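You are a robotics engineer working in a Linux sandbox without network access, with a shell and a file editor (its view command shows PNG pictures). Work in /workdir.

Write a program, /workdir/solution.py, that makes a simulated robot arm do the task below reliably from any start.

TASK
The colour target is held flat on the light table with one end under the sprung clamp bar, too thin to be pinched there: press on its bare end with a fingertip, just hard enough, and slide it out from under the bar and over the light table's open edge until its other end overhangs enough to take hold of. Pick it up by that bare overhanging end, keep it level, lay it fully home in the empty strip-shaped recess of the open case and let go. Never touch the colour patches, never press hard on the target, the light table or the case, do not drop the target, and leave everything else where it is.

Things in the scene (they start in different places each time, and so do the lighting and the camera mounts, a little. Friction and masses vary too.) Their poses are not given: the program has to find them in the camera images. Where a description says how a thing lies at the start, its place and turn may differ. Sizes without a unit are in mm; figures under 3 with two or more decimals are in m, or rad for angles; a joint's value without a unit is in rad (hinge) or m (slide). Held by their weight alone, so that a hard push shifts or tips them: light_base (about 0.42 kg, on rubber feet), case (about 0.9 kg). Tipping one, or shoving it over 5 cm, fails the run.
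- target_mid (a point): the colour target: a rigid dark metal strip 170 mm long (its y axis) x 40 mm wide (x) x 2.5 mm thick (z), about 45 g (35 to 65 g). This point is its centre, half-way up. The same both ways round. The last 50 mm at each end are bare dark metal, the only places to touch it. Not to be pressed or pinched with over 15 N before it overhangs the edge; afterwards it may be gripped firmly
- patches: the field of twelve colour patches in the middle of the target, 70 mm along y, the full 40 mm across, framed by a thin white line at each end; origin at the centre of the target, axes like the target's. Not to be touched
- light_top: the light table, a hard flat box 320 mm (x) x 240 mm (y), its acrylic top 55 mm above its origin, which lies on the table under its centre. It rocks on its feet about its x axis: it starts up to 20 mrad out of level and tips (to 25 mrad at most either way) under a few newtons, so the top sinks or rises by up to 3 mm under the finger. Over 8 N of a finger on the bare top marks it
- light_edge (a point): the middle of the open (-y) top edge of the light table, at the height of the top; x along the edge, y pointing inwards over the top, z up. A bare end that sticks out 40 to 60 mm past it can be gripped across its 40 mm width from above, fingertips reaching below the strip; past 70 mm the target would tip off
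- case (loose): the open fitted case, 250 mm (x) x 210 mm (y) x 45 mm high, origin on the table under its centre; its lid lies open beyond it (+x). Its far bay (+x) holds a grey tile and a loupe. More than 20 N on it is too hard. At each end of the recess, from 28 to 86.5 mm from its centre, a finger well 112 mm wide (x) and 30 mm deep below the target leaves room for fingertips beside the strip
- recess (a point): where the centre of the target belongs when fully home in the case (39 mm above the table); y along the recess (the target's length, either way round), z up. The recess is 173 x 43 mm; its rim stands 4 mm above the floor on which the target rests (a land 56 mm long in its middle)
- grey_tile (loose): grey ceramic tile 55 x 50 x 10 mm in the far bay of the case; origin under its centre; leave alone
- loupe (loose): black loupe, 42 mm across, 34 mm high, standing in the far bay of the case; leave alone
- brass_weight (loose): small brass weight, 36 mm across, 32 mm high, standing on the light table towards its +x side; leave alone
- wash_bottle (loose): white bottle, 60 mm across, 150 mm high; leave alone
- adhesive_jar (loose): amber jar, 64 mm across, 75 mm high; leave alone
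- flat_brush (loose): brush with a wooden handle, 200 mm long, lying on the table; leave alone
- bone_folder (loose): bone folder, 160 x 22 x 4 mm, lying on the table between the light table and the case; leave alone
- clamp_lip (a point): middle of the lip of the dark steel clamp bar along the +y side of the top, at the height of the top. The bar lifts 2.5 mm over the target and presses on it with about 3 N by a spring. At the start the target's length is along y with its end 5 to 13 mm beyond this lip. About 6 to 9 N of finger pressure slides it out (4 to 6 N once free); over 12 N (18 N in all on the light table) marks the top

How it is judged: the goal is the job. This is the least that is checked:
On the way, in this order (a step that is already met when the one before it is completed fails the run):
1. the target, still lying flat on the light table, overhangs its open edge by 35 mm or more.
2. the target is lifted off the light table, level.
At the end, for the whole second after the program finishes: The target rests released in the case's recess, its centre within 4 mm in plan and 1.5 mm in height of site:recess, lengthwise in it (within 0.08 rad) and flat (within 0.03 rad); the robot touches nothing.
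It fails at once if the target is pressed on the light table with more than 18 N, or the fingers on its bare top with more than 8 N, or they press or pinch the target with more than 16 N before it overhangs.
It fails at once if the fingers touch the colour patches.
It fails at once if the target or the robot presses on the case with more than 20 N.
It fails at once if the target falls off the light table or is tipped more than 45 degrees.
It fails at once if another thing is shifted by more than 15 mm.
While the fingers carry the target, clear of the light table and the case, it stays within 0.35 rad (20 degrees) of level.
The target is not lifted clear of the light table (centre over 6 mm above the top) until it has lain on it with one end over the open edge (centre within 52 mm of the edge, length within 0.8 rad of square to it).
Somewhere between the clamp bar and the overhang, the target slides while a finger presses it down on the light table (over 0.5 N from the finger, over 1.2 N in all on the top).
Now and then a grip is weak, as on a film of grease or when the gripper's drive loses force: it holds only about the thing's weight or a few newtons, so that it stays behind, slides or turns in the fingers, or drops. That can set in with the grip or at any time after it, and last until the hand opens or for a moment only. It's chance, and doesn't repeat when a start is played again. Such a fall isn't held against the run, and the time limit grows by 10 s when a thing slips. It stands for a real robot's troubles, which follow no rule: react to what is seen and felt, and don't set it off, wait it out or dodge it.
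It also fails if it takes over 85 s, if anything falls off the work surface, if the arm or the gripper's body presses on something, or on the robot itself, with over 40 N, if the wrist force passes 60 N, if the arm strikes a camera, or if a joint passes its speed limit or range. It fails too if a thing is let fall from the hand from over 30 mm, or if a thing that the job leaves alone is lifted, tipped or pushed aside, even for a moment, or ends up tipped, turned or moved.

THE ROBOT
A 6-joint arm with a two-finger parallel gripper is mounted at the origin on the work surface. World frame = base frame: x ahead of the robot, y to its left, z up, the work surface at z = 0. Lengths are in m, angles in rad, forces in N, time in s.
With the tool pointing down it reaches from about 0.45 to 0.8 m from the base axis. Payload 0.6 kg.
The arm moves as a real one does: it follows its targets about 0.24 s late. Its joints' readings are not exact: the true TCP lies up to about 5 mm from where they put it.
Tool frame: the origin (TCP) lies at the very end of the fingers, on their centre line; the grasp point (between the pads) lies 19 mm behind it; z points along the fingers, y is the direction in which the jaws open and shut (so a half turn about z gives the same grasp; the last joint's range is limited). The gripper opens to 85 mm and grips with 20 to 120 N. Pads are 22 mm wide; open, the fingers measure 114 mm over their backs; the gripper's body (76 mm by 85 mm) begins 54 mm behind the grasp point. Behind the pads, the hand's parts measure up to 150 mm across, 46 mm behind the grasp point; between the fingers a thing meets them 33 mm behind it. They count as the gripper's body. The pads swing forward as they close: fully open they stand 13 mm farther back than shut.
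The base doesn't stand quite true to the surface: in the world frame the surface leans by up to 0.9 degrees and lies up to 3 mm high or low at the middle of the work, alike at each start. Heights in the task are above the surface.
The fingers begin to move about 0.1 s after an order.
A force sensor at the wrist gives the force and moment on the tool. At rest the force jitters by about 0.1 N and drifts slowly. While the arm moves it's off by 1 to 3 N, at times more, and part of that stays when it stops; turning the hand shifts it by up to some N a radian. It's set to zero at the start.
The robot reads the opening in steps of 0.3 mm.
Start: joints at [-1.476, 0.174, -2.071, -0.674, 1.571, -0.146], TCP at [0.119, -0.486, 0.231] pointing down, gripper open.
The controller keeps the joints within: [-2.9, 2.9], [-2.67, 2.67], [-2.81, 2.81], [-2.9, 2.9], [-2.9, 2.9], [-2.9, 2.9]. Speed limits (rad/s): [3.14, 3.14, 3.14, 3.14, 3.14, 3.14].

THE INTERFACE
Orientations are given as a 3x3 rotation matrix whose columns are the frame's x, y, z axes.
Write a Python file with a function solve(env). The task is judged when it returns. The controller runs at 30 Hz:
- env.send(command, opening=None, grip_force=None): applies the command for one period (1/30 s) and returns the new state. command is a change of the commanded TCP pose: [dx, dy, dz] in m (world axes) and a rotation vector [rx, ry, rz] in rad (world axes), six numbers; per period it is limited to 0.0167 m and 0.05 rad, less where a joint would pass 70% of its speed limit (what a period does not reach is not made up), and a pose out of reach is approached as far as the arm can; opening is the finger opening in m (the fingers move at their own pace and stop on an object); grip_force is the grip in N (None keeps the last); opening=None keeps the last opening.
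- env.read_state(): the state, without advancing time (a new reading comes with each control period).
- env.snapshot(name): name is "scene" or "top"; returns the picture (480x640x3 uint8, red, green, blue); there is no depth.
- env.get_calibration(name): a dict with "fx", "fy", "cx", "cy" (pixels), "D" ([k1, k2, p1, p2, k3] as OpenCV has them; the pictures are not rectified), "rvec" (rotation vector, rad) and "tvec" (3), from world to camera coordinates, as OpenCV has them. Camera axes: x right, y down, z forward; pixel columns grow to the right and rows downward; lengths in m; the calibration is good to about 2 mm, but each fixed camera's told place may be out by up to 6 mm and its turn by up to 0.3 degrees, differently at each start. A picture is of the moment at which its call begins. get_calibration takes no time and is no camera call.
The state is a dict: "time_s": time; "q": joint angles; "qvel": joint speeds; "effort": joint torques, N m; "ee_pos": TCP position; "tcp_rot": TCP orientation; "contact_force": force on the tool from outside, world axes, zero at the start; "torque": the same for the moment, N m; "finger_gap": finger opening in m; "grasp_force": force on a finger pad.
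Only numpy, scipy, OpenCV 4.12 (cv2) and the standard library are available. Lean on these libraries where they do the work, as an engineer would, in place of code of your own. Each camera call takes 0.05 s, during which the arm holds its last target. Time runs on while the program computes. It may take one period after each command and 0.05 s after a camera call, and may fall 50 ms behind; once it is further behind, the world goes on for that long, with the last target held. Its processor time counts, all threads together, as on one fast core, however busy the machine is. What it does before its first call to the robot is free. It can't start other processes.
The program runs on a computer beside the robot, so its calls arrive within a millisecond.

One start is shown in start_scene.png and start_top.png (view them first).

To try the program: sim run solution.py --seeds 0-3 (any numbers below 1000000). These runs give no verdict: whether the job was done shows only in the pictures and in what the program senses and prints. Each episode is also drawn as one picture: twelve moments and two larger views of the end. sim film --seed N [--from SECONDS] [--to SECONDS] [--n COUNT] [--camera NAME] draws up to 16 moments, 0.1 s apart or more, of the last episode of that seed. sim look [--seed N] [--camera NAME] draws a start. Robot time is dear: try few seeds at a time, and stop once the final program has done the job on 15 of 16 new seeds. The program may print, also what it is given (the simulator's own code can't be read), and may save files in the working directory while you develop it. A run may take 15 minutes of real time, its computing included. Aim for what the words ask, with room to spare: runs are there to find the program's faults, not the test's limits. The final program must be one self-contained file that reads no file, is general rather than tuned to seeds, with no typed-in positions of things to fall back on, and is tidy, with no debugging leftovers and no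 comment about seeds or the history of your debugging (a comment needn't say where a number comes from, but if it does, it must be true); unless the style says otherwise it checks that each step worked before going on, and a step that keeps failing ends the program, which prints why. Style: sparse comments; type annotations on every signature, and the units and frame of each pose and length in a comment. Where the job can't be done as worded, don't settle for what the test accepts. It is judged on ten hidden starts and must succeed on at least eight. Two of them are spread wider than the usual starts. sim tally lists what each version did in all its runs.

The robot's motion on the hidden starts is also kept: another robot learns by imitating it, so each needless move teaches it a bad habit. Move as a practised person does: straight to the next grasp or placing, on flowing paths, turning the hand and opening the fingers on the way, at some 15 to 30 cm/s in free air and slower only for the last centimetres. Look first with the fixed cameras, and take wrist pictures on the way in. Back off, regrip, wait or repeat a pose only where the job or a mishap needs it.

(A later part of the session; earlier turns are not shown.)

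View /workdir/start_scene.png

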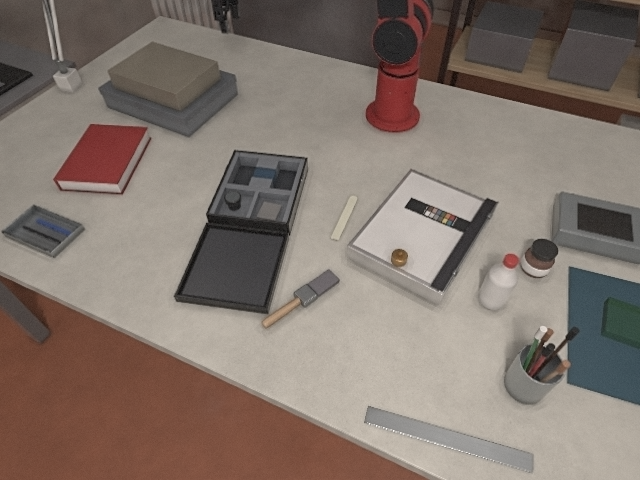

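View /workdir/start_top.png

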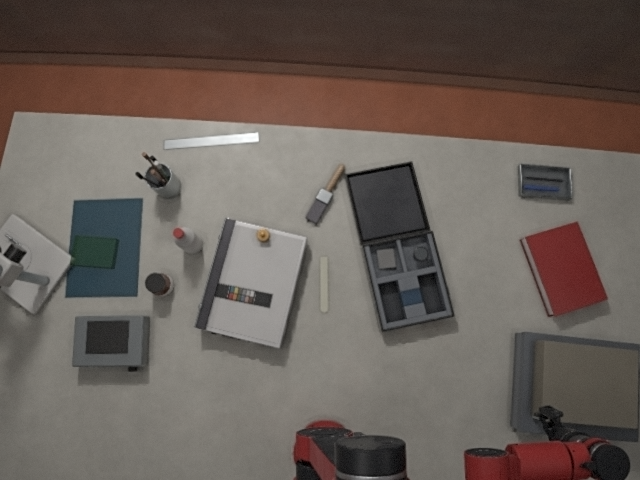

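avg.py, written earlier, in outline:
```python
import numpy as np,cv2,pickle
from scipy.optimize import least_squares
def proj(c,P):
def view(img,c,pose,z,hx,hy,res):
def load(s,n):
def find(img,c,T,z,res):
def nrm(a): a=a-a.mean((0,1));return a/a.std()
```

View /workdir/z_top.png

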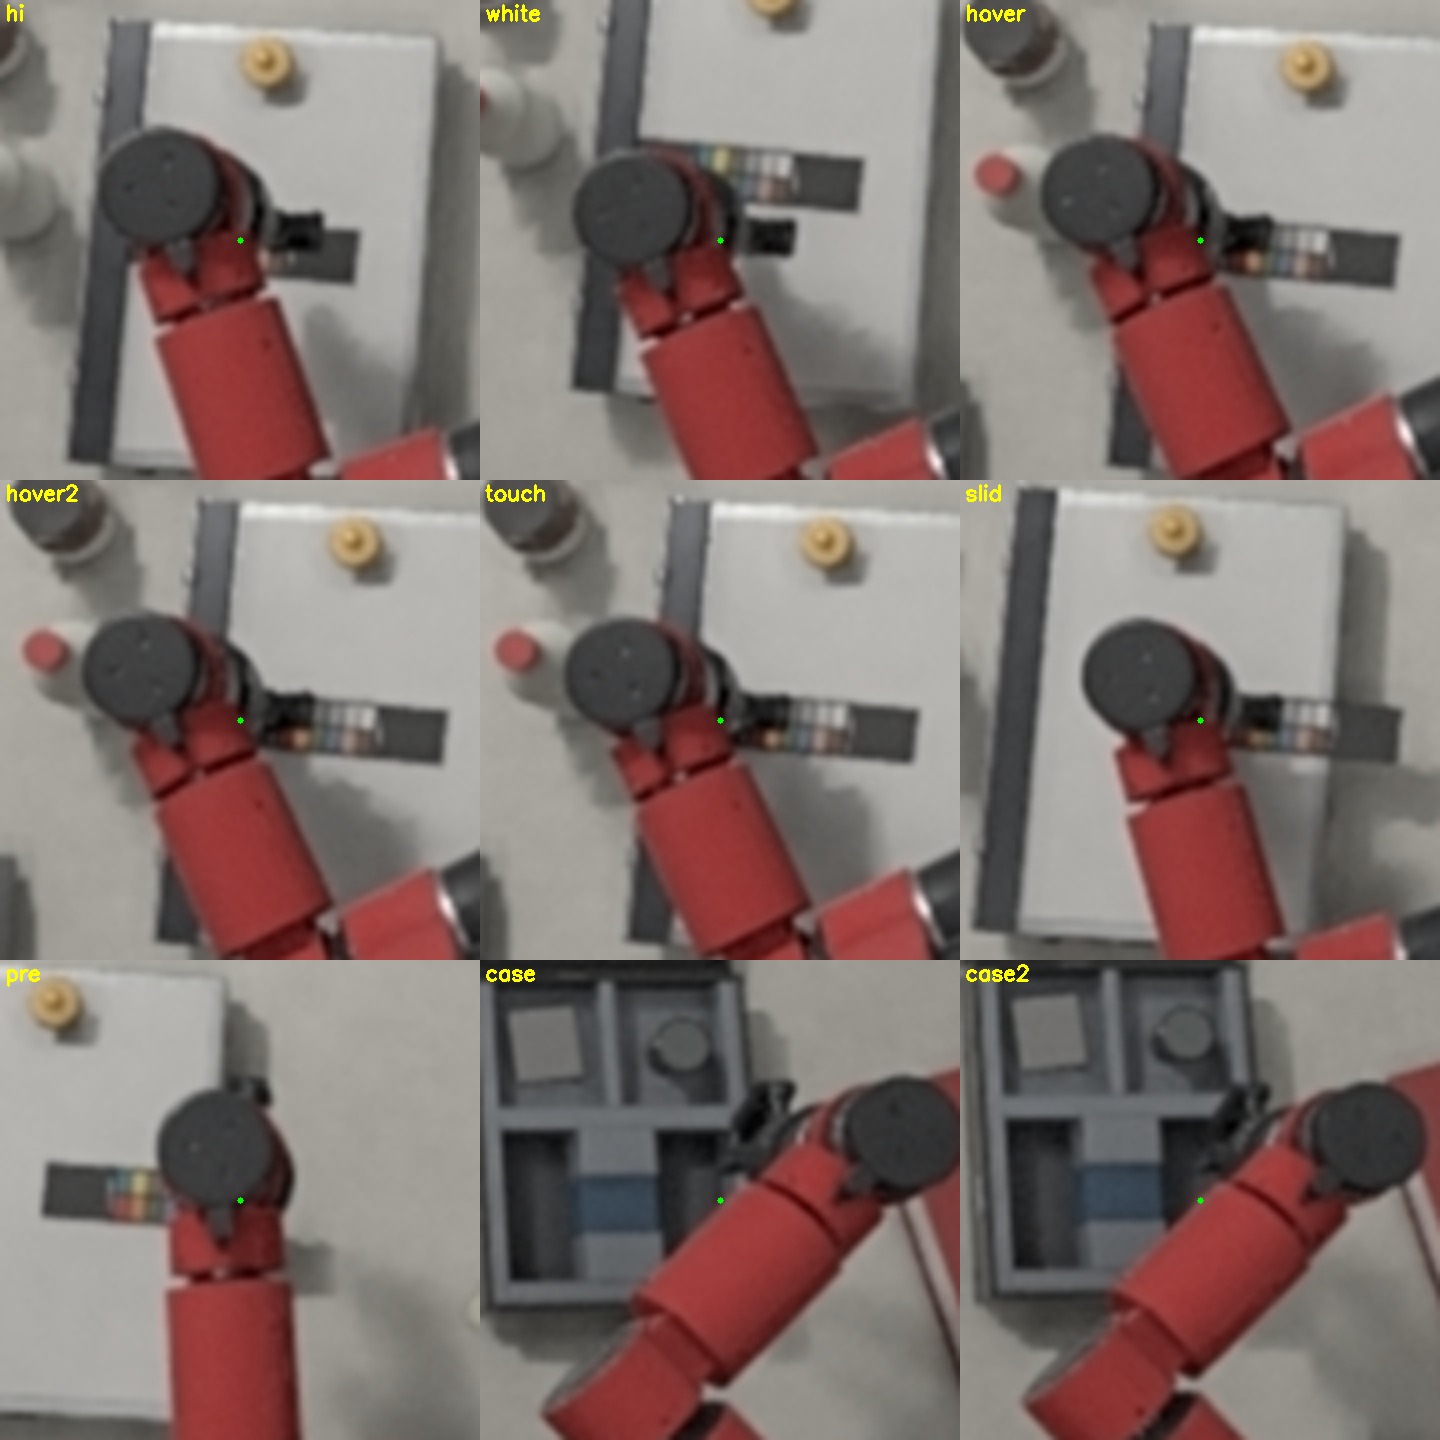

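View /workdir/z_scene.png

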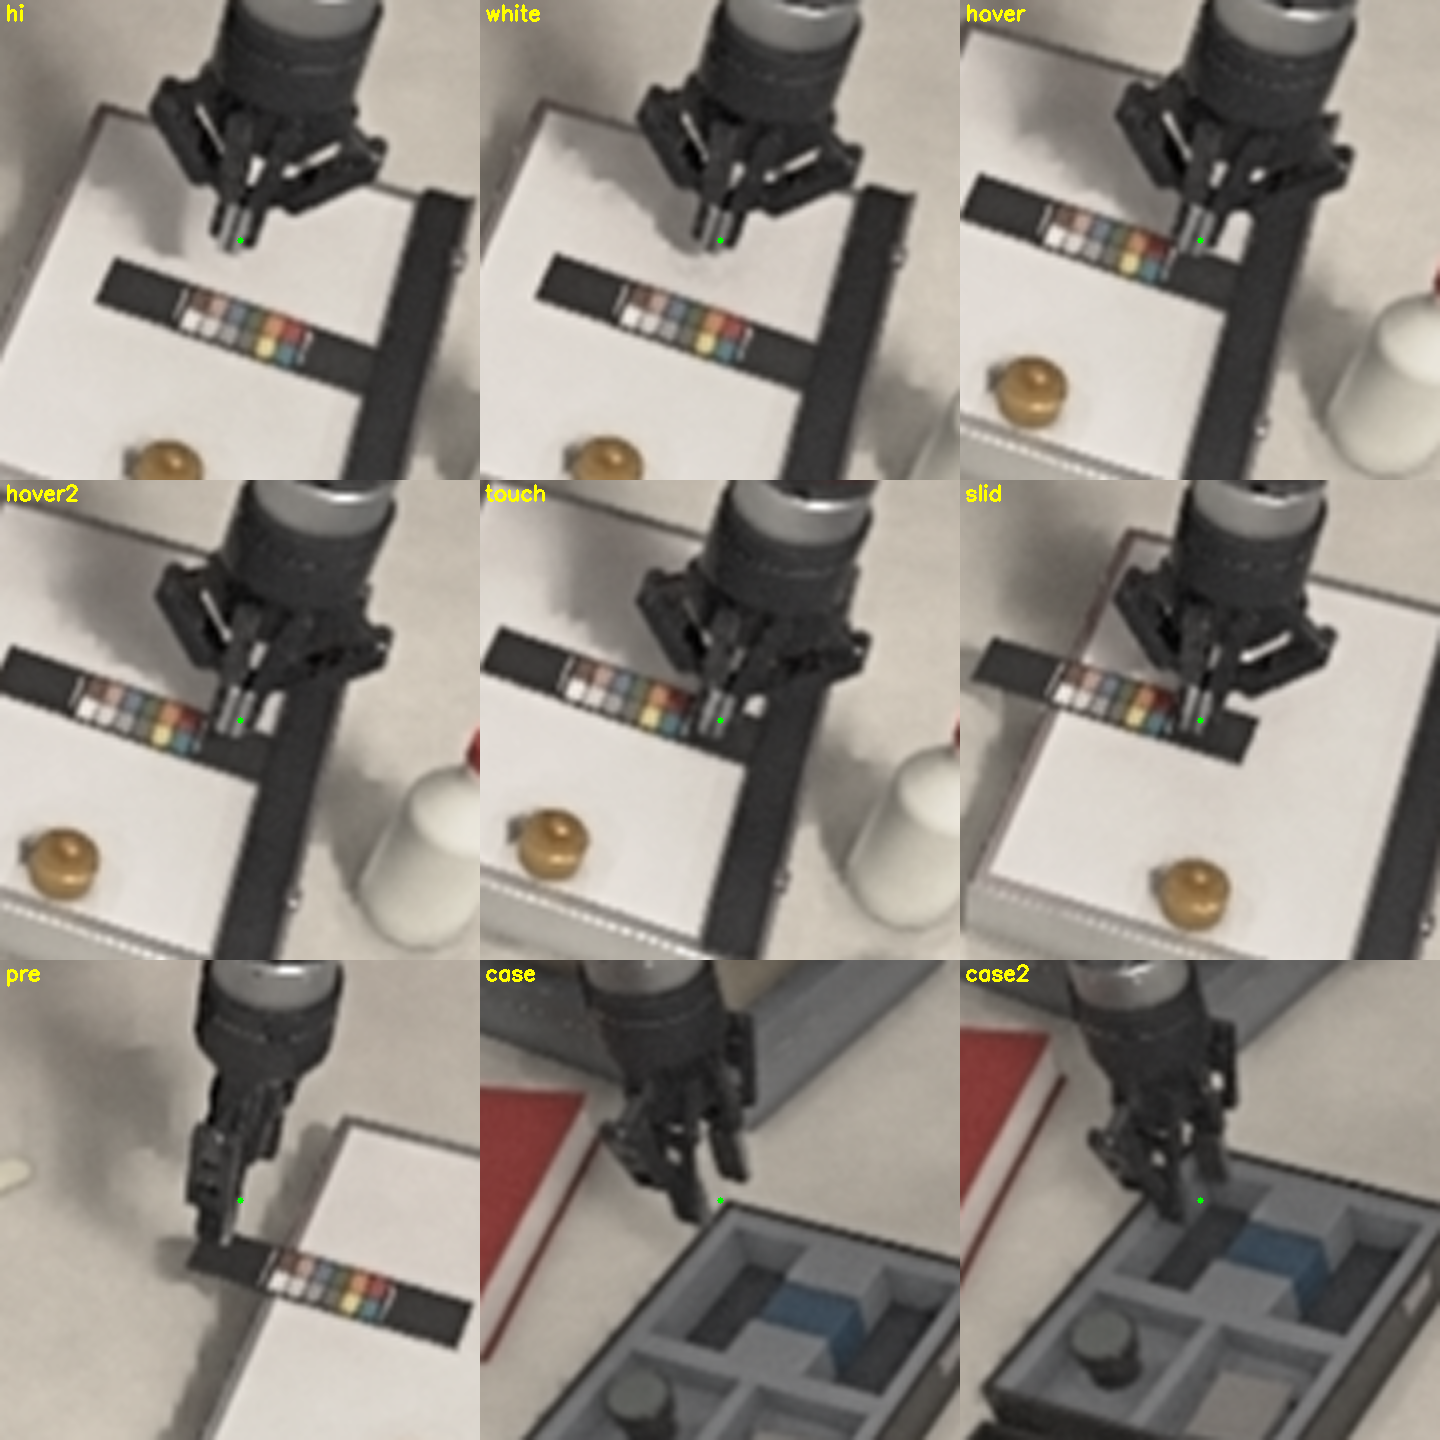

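```bash
cd /workdir; cat > raw.py <<'E'
from avg import *
P=pickle.load(open('data/poses.pkl','rb'))
R=[]
for n in('top','scene'):
  for nm,z,w in(('t',.057,(60,36)),('c',.04,(90,66))):
    T=[]
    for s in(3,8,15):
        i,c=load(s,n);uv=proj(c,np.r_[P[nm,n][s][:2],z]).round()
        T.append(cv2.resize(cv2.getRectSubPix(i,w,tuple(map(float,uv+.5))),(540,w[1]*540//w[0]),interpolation=cv2.INTER_NEAREST)*(1.7 if nm=='c' else 1))
    R.append(np.hstack(T))
cv2.imwrite('z_top.png',np.vstack(R)[...,::-1].clip(0,255).astype('u1'))
d=pickle.load(open('data/ex.pkl','rb'));L=d['L']
F=np.array([l['contact_force'] for l in L]);M=np.array([l['torque'] for l in L]);tg=np.array([l['tag'] for l in L])
i=np.where(tg=='down')[0][10:-10];F0=F[i].mean(0);M0=M[i].mean(0);print(F[i].std(0),M[i].std(0))
for k in(np.where(tg=='load')[0],np.where(tg=='slide')[0][30:120]):print(F[k].mean(0)-F0,M[k].mean(0)-M0)
im=np.array(pickle.load(open('data/start3.pkl','rb'))['top']['img'],float);print((im[0]-im[1]).std()/1.41)
E
python3 raw.py
```

View /workdir/z_top.png

```text
[0.2512484  0.18457812 0.22432921] [0.00436918 0.00421756 0.00327164]
[-1.69799744 -0.7663677   7.59584449] [-0.24108729  0.3860184  -0.00376379]
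[0.3366786  1.77470714 8.02996836] [0.32211814 0.00191399 0.00265869]
1.6101170071269513
```

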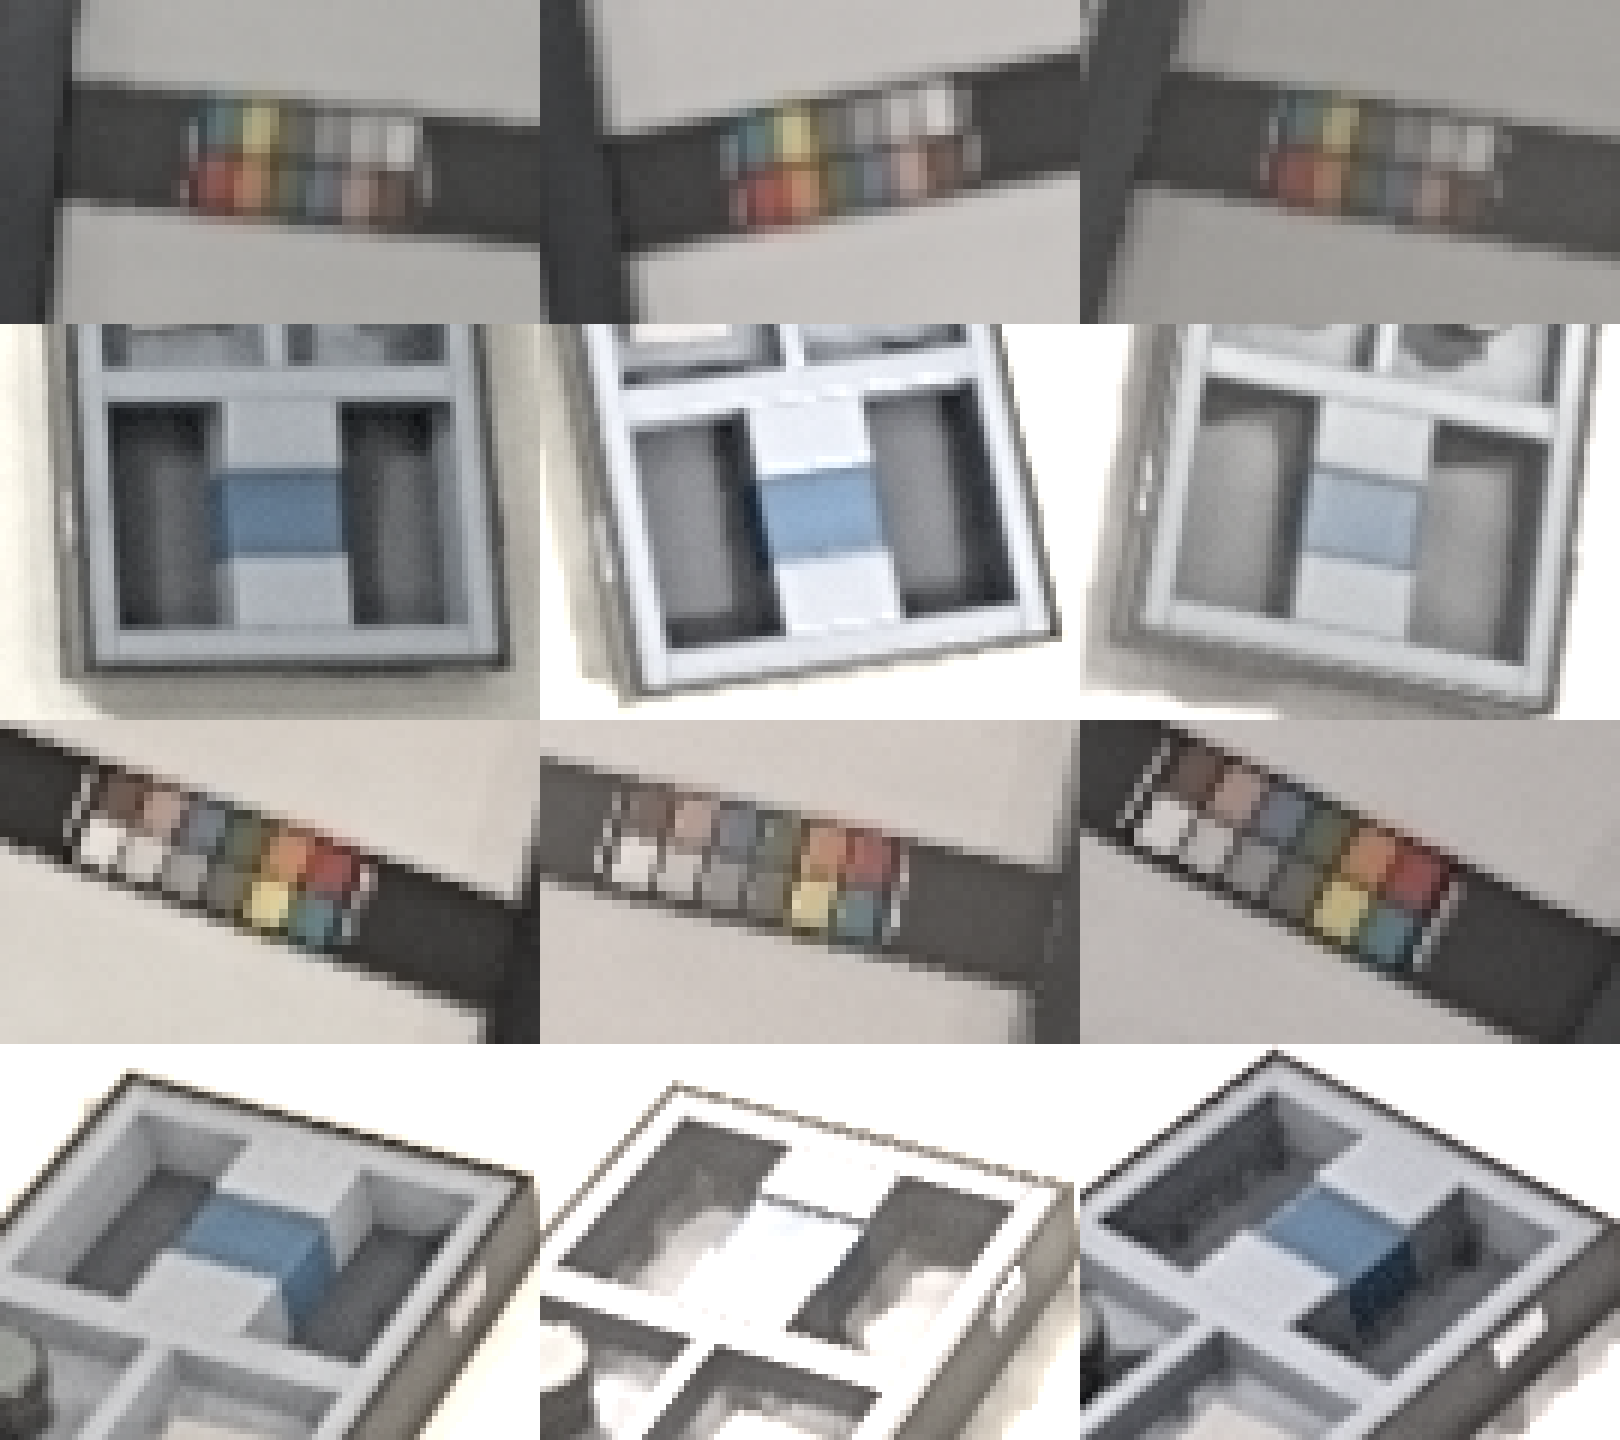

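```bash
cd /workdir; cat > vis.py <<'E'
import numpy as np,cv2,pickle,time
from scipy.optimize import least_squares
from scipy.spatial.transform import Rotation as Ro
np.set_printoptions(precision=2,suppress=True,linewidth=200)
def pose(p,yaw=0,pitch=0,roll=0):
    T=np.eye(4);T[:3,:3]=Ro.from_euler('ZXY',[yaw,pitch,roll]).as_matrix();T[:3,3]=p;return T
def project(c,T,P):
    K=np.array([[c['fx'],0,c['cx']],[0,c['fy'],c['cy']],[0,0,1]])
    W=P.reshape(-1,3)@T[:3,:3].T+T[:3,3]
    return cv2.projectPoints(W,c['rvec'],c['tvec'],K,c['D'])[0].reshape(*P.shape[:-1],2)
def flat(x0,x1,y0,y1,z): return [(x0,y0,z),(x1,y0,z),(x1,y1,z),(x0,y1,z)]
def wall(a,b,z0,z1): return [(*a,z0),(*b,z0),(*b,z1),(*a,z1)]  # faces right of a->b
def cover(uv,px,blur):
    e=np.roll(uv,-1,1)-uv;n=np.stack([e[...,1],-e[...,0]],-1)/(np.linalg.norm(e,axis=-1,keepdims=True)+1e-9)/blur
    front=(e[:,0,0]*e[:,1,1]-e[:,0,1]*e[:,1,0])<0
    s=np.tanh(n@px.T-(n*uv).sum(-1,keepdims=True))
    c=.25*np.maximum(s[:,0]+s[:,2],0)*np.maximum(s[:,1]+s[:,3],0)*front[:,None]
    return np.diff(np.minimum(np.cumsum(c,0),1),axis=0,prepend=0,append=1)
def window(c,T,poly):
    m=np.zeros((480,640),'u1');cv2.fillConvexPoly(m,np.round(cv2.convexHull(project(c,T,np.array(poly)).astype('f4'))*16).astype('i4'),1,shift=4)
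    return cv2.findNonZero(m)[:,0]
def resid(c,T,F,px,obs,blur):
    A=cover(project(c,T,F),px.astype(float),blur)
    col=np.linalg.solve(A@A.T+1e-3*np.eye(len(A)),A@obs)
    return A.T@col-obs,col
def target(pitch=11.6,w=10,rp=18,rw=16,ly=37.7,lw=1.5,lx=18,dz=0,hw=20,hl=85):
    F=[flat(x-rw/2,x+rw/2,y-w/2,y+w/2,dz) for x in(rp/2,-rp/2) for y in (2.5-np.arange(6))*pitch]
    F+=[flat(-lx,lx,y-lw/2,y+lw/2,dz) for y in(ly,-ly)]
    F+=[flat(-hw,hw,-hl,hl,0)]
    C=[(-hw,-hl),(hw,-hl),(hw,hl),(-hw,hl)]
    F+=[wall(C[i],C[(i+1)%4],-2.5,0) for i in range(4)]
    return np.array(F)/1e3
def case(wx=56,wy=86.5,ly=28,lx=21.5,dep=34,zo=0,rim=4,zs=0):
    F=[flat(wx,80,-110,110,zo),flat(-80,-wx,-110,110,zo),flat(-wx,wx,wy,110,zs),flat(-wx,wx,-110,-wy,zs),flat(lx,wx,-ly,ly,0),flat(-wx,-lx,-ly,ly,0)]
    F+=[wall((lx,ly),(lx,-ly),-rim,0),wall((-lx,-ly),(-lx,ly),-rim,0),flat(-lx,lx,-ly,ly,-rim)]
    for s in(1,-1):
        F+=[wall((s*lx,s*ly),(-s*lx,s*ly),-dep,-rim),wall((s*wx,s*ly),(s*lx,s*ly),-dep,0),wall((-s*lx,s*ly),(-s*wx,s*ly),-dep,0)]
    for s in(1,-1):
        F+=[wall((-s*wx,s*wy),(s*wx,s*wy),-dep,zs),wall((s*wx,wy*s),(s*wx,-wy*s),-dep,zo)]
    F+=[flat(-wx,wx,0,wy,-dep)]
    return np.array(F)/1e3
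def load(s,n):
    d=pickle.load(open(f'data/start{s}.pkl','rb'))[n];return d['img'][0].astype(float),d['cal']
if __name__=='__main__':
    import inspect
    P=pickle.load(open('data/poses.pkl','rb'));P['t','scene'][6]=P['t','top'][6]+[.001,.002,0];out={};rows=[]
    for nm,fn,z,win,off in(('t',target,.0575,flat(-.028,.028,-.095,.066,0),(-.001,-.014,-.003)),('c',case,.04175,flat(-.065,.065,-.095,.095,0),(.002,-.005,-.02))):
        g0=np.array([p.default for p in inspect.signature(fn).parameters.values()],float);print(list(inspect.signature(fn).parameters),g0)
        for n in('top','scene'):
            G=[];X=[];tiles=[]
            for s in range(16):
                img,c=load(s,n);p=P[nm,n][s];x=np.r_[(pose([p[0],p[1],0],p[2])@[off[0],off[1],0,1])[:2],p[2]+off[2]]
                t=time.time()
                for blur in(1.3,.75):
                    px=window(c,pose([x[0],x[1],z],x[2]),win);obs=img[px[:,1],px[:,0]];F=fn()
                    r=least_squares(lambda x:resid(c,pose([x[0],x[1],z],x[2]),F,px,obs,blur)[0].ravel(),x,x_scale=[1,1,15],loss='soft_l1',f_scale=8,ftol=1e-4);x=r.x
                t=time.time()-t
                r2=least_squares(lambda v:np.r_[resid(c,pose([v[0],v[1],z],v[2]),fn(*v[4:]),px,obs,v[3])[0].ravel(),(v[4:]-g0)*8],np.r_[x,.75,g0],x_scale='jac',loss='soft_l1',f_scale=8,ftol=1e-4)
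                G.append(r2.x[3:]);X.append(x);e,col=resid(c,pose([x[0],x[1],z],x[2]),F,px,obs,.75)
                print(nm,n,s,x*1e3,(r2.x[:3]-x)*1e3,round(r.fun.std(),1),round(r2.fun.std(),1),round(t,2))
                if s in(3,8,15):
                    m=img.copy();m[px[:,1],px[:,0]]+=e;u=tuple(map(float,px.mean(0).round()))
                    tiles+=[cv2.resize(cv2.getRectSubPix(a.astype('f4'),(101,71),u),None,fx=3,fy=3,interpolation=0) for a in(img,m)]
                if s==0:print(col.round().astype(int).tolist())
            print(np.median(G,0),'\n',np.std(G,0));out[nm,n]=np.array(X);rows.append(np.hstack(tiles))
    pickle.dump(out,open('data/poses2.pkl','wb'));cv2.imwrite('z_top.png',np.vstack(rows)[...,::-1].clip(0,255).astype('u1'))
E
OMP_NUM_THREADS=1 OPENBLAS_NUM_THREADS=1 python3 vis.py
```

View /workdir/z_top.png

```text
['pitch', 'w', 'rp', 'rw', 'ly', 'lw', 'lx', 'dz', 'hw', 'hl'] [11.6 10.  18.  16.  37.7  1.5 18.   0.  20.  85. ]
t top 0 [ 617.66  122.99 -146.81] [0.58 0.05 0.05] 7.5 6.3 0.17
[[93, 106, 105], [188, 176, 135], [107, 102, 86], [138, 136, 135], [178, 174, 170], [202, 198, 195], [136, 83, 78], [175, 126, 99], [102, 98, 81], [106, 109, 115], [162, 142, 136], [98, 82, 76], [187, 173, 179], [155, 147, 143], [58, 57, 56], [48, 44, 59], [0, 0, 0], [0, 0, 0], [399, 370, 361], [181, 179, 176]]
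t top 1 [644.58 191.55 124.64] [ 0.64 -0.07 -0.06] 7.4 5.9 0.12
t top 2 [ 455.5   130.08 -147.27] [ 0.22  0.18 -0.15] 7.8 6.8 0.15
t top 3 [438.97 298.85 -10.85] [ 0.16 -1.53 -0.23] 7.5 6.2 0.18
t top 4 [ 602.5   279.09 -164.69] [ 0.79  0.44 -0.77] 7.8 6.3 0.12
t top 5 [613.58 204.61 162.01] [ 0.47 -0.12  0.34] 6.7 5.4 0.11
t top 6 [530.14 114.65  76.23] [ 0.65  0.03 -1.35] 5.9 4.9 0.12
t top 7 [ 523.65  355.74 -110.34] [-0.   -1.89  0.13] 7.7 5.8 0.15
t top 8 [530.14 204.88 109.92] [ 0.45  0.04 -0.3 ] 7.3 6.1 0.12
t top 9 [592.98 350.32  98.48] [0.45 0.3  0.24] 7.8 6.8 0.15
t top 10 [579.38 252.26 -87.42] [ 0.68  0.74 -0.55] 6.8 6.0 0.14
t top 11 [ 481.98  286.76 -171.1 ] [ 0.39  0.38 -0.43] 8.7 7.9 0.16
t top 12 [614.21 269.94 -81.85] [ 0.43 -0.18 -2.52] 7.0 5.8 0.11
t top 13 [549.1  266.64 -35.34] [ 0.28  0.03 -0.39] 5.6 5.3 0.12
t top 14 [645.94 283.28 155.14] [ 0.24 -0.42 -0.06] 6.6 5.4 0.12
t top 15 [ 557.38  338.28 -122.51] [-0.02 -0.7  -0.3 ] 5.8 5.3 0.1
[ 0.77 11.38 10.1  18.25 15.98 37.58  2.07 14.15 -1.55 19.32 84.64] 
 [0.03 0.07 0.21 0.32 0.33 0.2  1.56 2.34 4.   0.17 0.96]
t scene 0 [ 602.2   119.97 -137.9 ] [ 0.47  0.34 -0.32] 9.8 7.6 0.12
[[111, 124, 126], [199, 187, 148], [118, 113, 103], [151, 148, 146], [191, 186, 183], [218, 213, 211], [148, 102, 100], [182, 137, 115], [113, 110, 95], [115, 117, 123], [172, 153, 146], [110, 95, 89], [222, 213, 215], [218, 212, 209], [75, 73, 71], [0, 0, 0], [48, 48, 44], [0, 0, 0], [0, 0, 0], [199, 194, 191]]
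t scene 1 [653.89 181.1  116.66] [0.43 0.   0.69] 12.4 9.2 0.16
t scene 2 [ 446.04  135.13 -143.14] [0.23 0.04 0.29] 12.0 9.5 0.12
t scene 3 [437.89 301.36 -32.88] [-0.01 -0.08  0.02] 13.4 10.4 0.12
t scene 4 [ 594.02  275.2  -158.61] [ 0.18  0.06 -0.61] 17.6 15.9 0.14
t scene 5 [612.69 200.42 140.72] [0.32 0.16 0.46] 14.9 10.3 0.13
t scene 6 [532.99 114.42  48.54] [0.39 0.49 0.41] 16.2 12.8 0.19
t scene 7 [ 514.49  361.   -128.35] [ 0.07 -0.01 -0.13] 9.9 7.5 0.17
t scene 8 [534.82 206.96 118.88] [ 0.43 -0.1   0.5 ] 12.4 8.9 0.14
t scene 9 [581.68 351.37 111.08] [ 0.18 -0.15  0.12] 14.6 10.2 0.13
t scene 10 [579.84 257.06 -91.91] [0.44 0.17 0.33] 11.3 8.2 0.2
t scene 11 [ 483.17  282.31 -187.14] [ 0.39  0.2  -0.65] 10.9 9.1 0.15
t scene 12 [617.88 266.83 -97.3 ] [ 0.09 -0.16  0.71] 14.0 9.4 0.13
t scene 13 [537.22 261.73 -62.69] [0.19 0.14 0.45] 14.7 10.6 0.2
t scene 14 [647.82 281.82 158.84] [ 0.15 -0.09  0.57] 10.9 7.5 0.2
t scene 15 [ 557.94  336.14 -131.26] [ 0.05 -0.24  0.27] 11.3 7.6 0.12
[ 0.42 11.34  9.66 17.77 15.74 37.53  1.65 14.73  0.27 20.11 85.32] 
 [0.05 0.04 0.39 0.17 0.47 0.25 0.8  0.75 0.38 0.11 0.59]
['wx', 'wy', 'ly', 'lx', 'dep', 'zo', 'rim', 'zs'] [56.  86.5 28.  21.5 34.   0.   4.   0. ]
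c top 0 [ 433.61 -364.67   22.6 ] [0.5  0.3  0.93] 8.0 7.7 0.38
[[107, 109, 112], [109, 111, 114], [113, 115, 117], [108, 110, 113], [108, 111, 114], [110, 112, 116], [-144, -135, -121], [0, 0, 0], [66, 78, 90], [46, 55, 64], [81, 83, 87], [74, 76, 80], [0, 0, 0], [0, 0, 0], [0, 0, 0], [0, 0, 0], [38, 40, 42], [72, 75, 78], [0, 0, 0], [50, 51, 52], [46, 47, 48]]
c top 1 [ 497.36 -342.31  -54.91] [-0.31  0.21 -1.07] 8.8 8.4 0.32
c top 2 [ 449.62 -370.66  106.44] [-0.02  0.5   0.17] 7.0 6.6 0.3
c top 3 [ 533.83 -349.03   88.75] [-0.06 -0.08  0.51] 8.6 8.3 0.26
c top 4 [ 548.79 -314.98  257.11] [0.82 0.25 0.12] 8.4 8.2 0.23
c top 5 [ 502.01 -275.23   28.9 ] [-0.43  0.47  0.32] 6.6 6.3 0.25
c top 6 [ 495.36 -390.91  224.65] [ 0.21  0.05 -0.91] 4.9 4.8 0.34
c top 7 [ 483.85 -384.7   179.51] [-0.02  0.07 -0.92] 8.6 12.2 0.25
c top 8 [ 477.77 -280.02   55.92] [-0.59 -0.44 -0.43] 12.4 9.1 0.23
c top 9 [ 558.41 -273.78  120.47] [-0.3   0.26  1.  ] 7.2 6.8 0.23
c top 10 [ 501.59 -313.67  147.76] [-0.17 -0.09 -0.13] 7.9 7.7 0.32
c top 11 [ 382.59 -187.68   14.1 ] [ 0.71 -0.02 -0.94] 7.2 7.2 0.46
c top 12 [ 416.33 -211.96  254.18] [0.95 0.14 0.11] 12.7 9.9 0.31
c top 13 [ 470.78 -273.84 -228.96] [-0.17 -0.06  0.1 ] 5.2 5.0 0.25
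c top 14 [ 473.32 -303.33   95.63] [ 0.21 -0.35 -0.75] 10.2 8.2 0.26
c top 15 [ 484.15 -321.53 -158.72] [-0.42 -0.54 -0.81] 9.1 6.9 0.24
[ 0.61 55.57 86.4  28.5  21.48 33.48  2.19  5.09  0.21] 
 [ 0.08  0.39  0.41  0.28  0.54 34.75  6.68  1.9   0.7 ]
c scene 0 [ 414.21 -372.46   32.  ] [-0.13 -0.29 -0.89] 5.5 4.9 0.21
[[107, 108, 111], [108, 108, 110], [110, 111, 112], [109, 109, 111], [107, 108, 111], [111, 112, 115], [0, 0, 0], [47, 51, 55], [69, 78, 88], [59, 66, 75], [94, 96, 99], [88, 90, 92], [0, 0, 0], [0, 0, 0], [0, 0, 0], [0, 0, 0], [0, 0, 0], [84, 85, 88], [51, 51, 52], [57, 58, 59], [55, 55, 57]]
c scene 1 [ 503.58 -355.19  -54.44] [-0.08  0.49  0.17] 8.5 7.7 0.26
c scene 2 [ 441.42 -361.66  114.39] [ 0.03  0.23 -1.08] 5.6 5.2 0.24
c scene 3 [ 531.49 -345.75   93.03] [ 0.17  0.34 -1.73] 5.8 4.9 0.3
c scene 4 [ 539.48 -328.2   264.66] [-0.2  -0.4   0.91] 7.8 6.9 0.22
c scene 5 [ 498.7  -286.34   37.77] [-0.21 -0.66 -1.23] 7.6 6.4 0.2
c scene 6 [ 497.22 -392.44  221.93] [-0.08 -0.19  2.85] 7.4 6.8 0.23
c scene 7 [ 467.51 -384.1   172.88] [0.46 0.13 1.55] 4.7 3.9 0.2
c scene 8 [ 479.81 -279.01   51.5 ] [ 0.76 -0.31  2.25] 16.8 11.3 0.2
c scene 9 [ 548.31 -272.32  128.92] [-0.21  0.22 -0.14] 6.9 6.3 0.26
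c scene 10 [ 500.04 -311.24  148.3 ] [-0.21  0.03 -0.29] 5.6 5.4 0.21
c scene 11 [ 380.22 -194.33   11.74] [-0.49 -0.52  1.22] 9.1 8.7 0.18
c scene 12 [ 416.3  -217.11  255.59] [-0.19  0.07 -1.3 ] 10.8 10.2 0.22
c scene 13 [ 454.76 -279.06 -231.86] [0.31 0.22 0.21] 5.9 5.0 0.23
c scene 14 [ 472.74 -304.05   88.32] [-0.2  -0.03  1.99] 5.5 5.2 0.24
c scene 15 [ 480.92 -321.77 -165.24] [ 0.39 -0.35  1.93] 7.3 5.8 0.25
[ 0.58 55.96 86.35 28.72 21.22 32.28 -0.11  4.8  -0.6 ] 
 [ 0.03  0.42  0.56  0.42  0.42 13.96  0.35  0.9   0.43]
```

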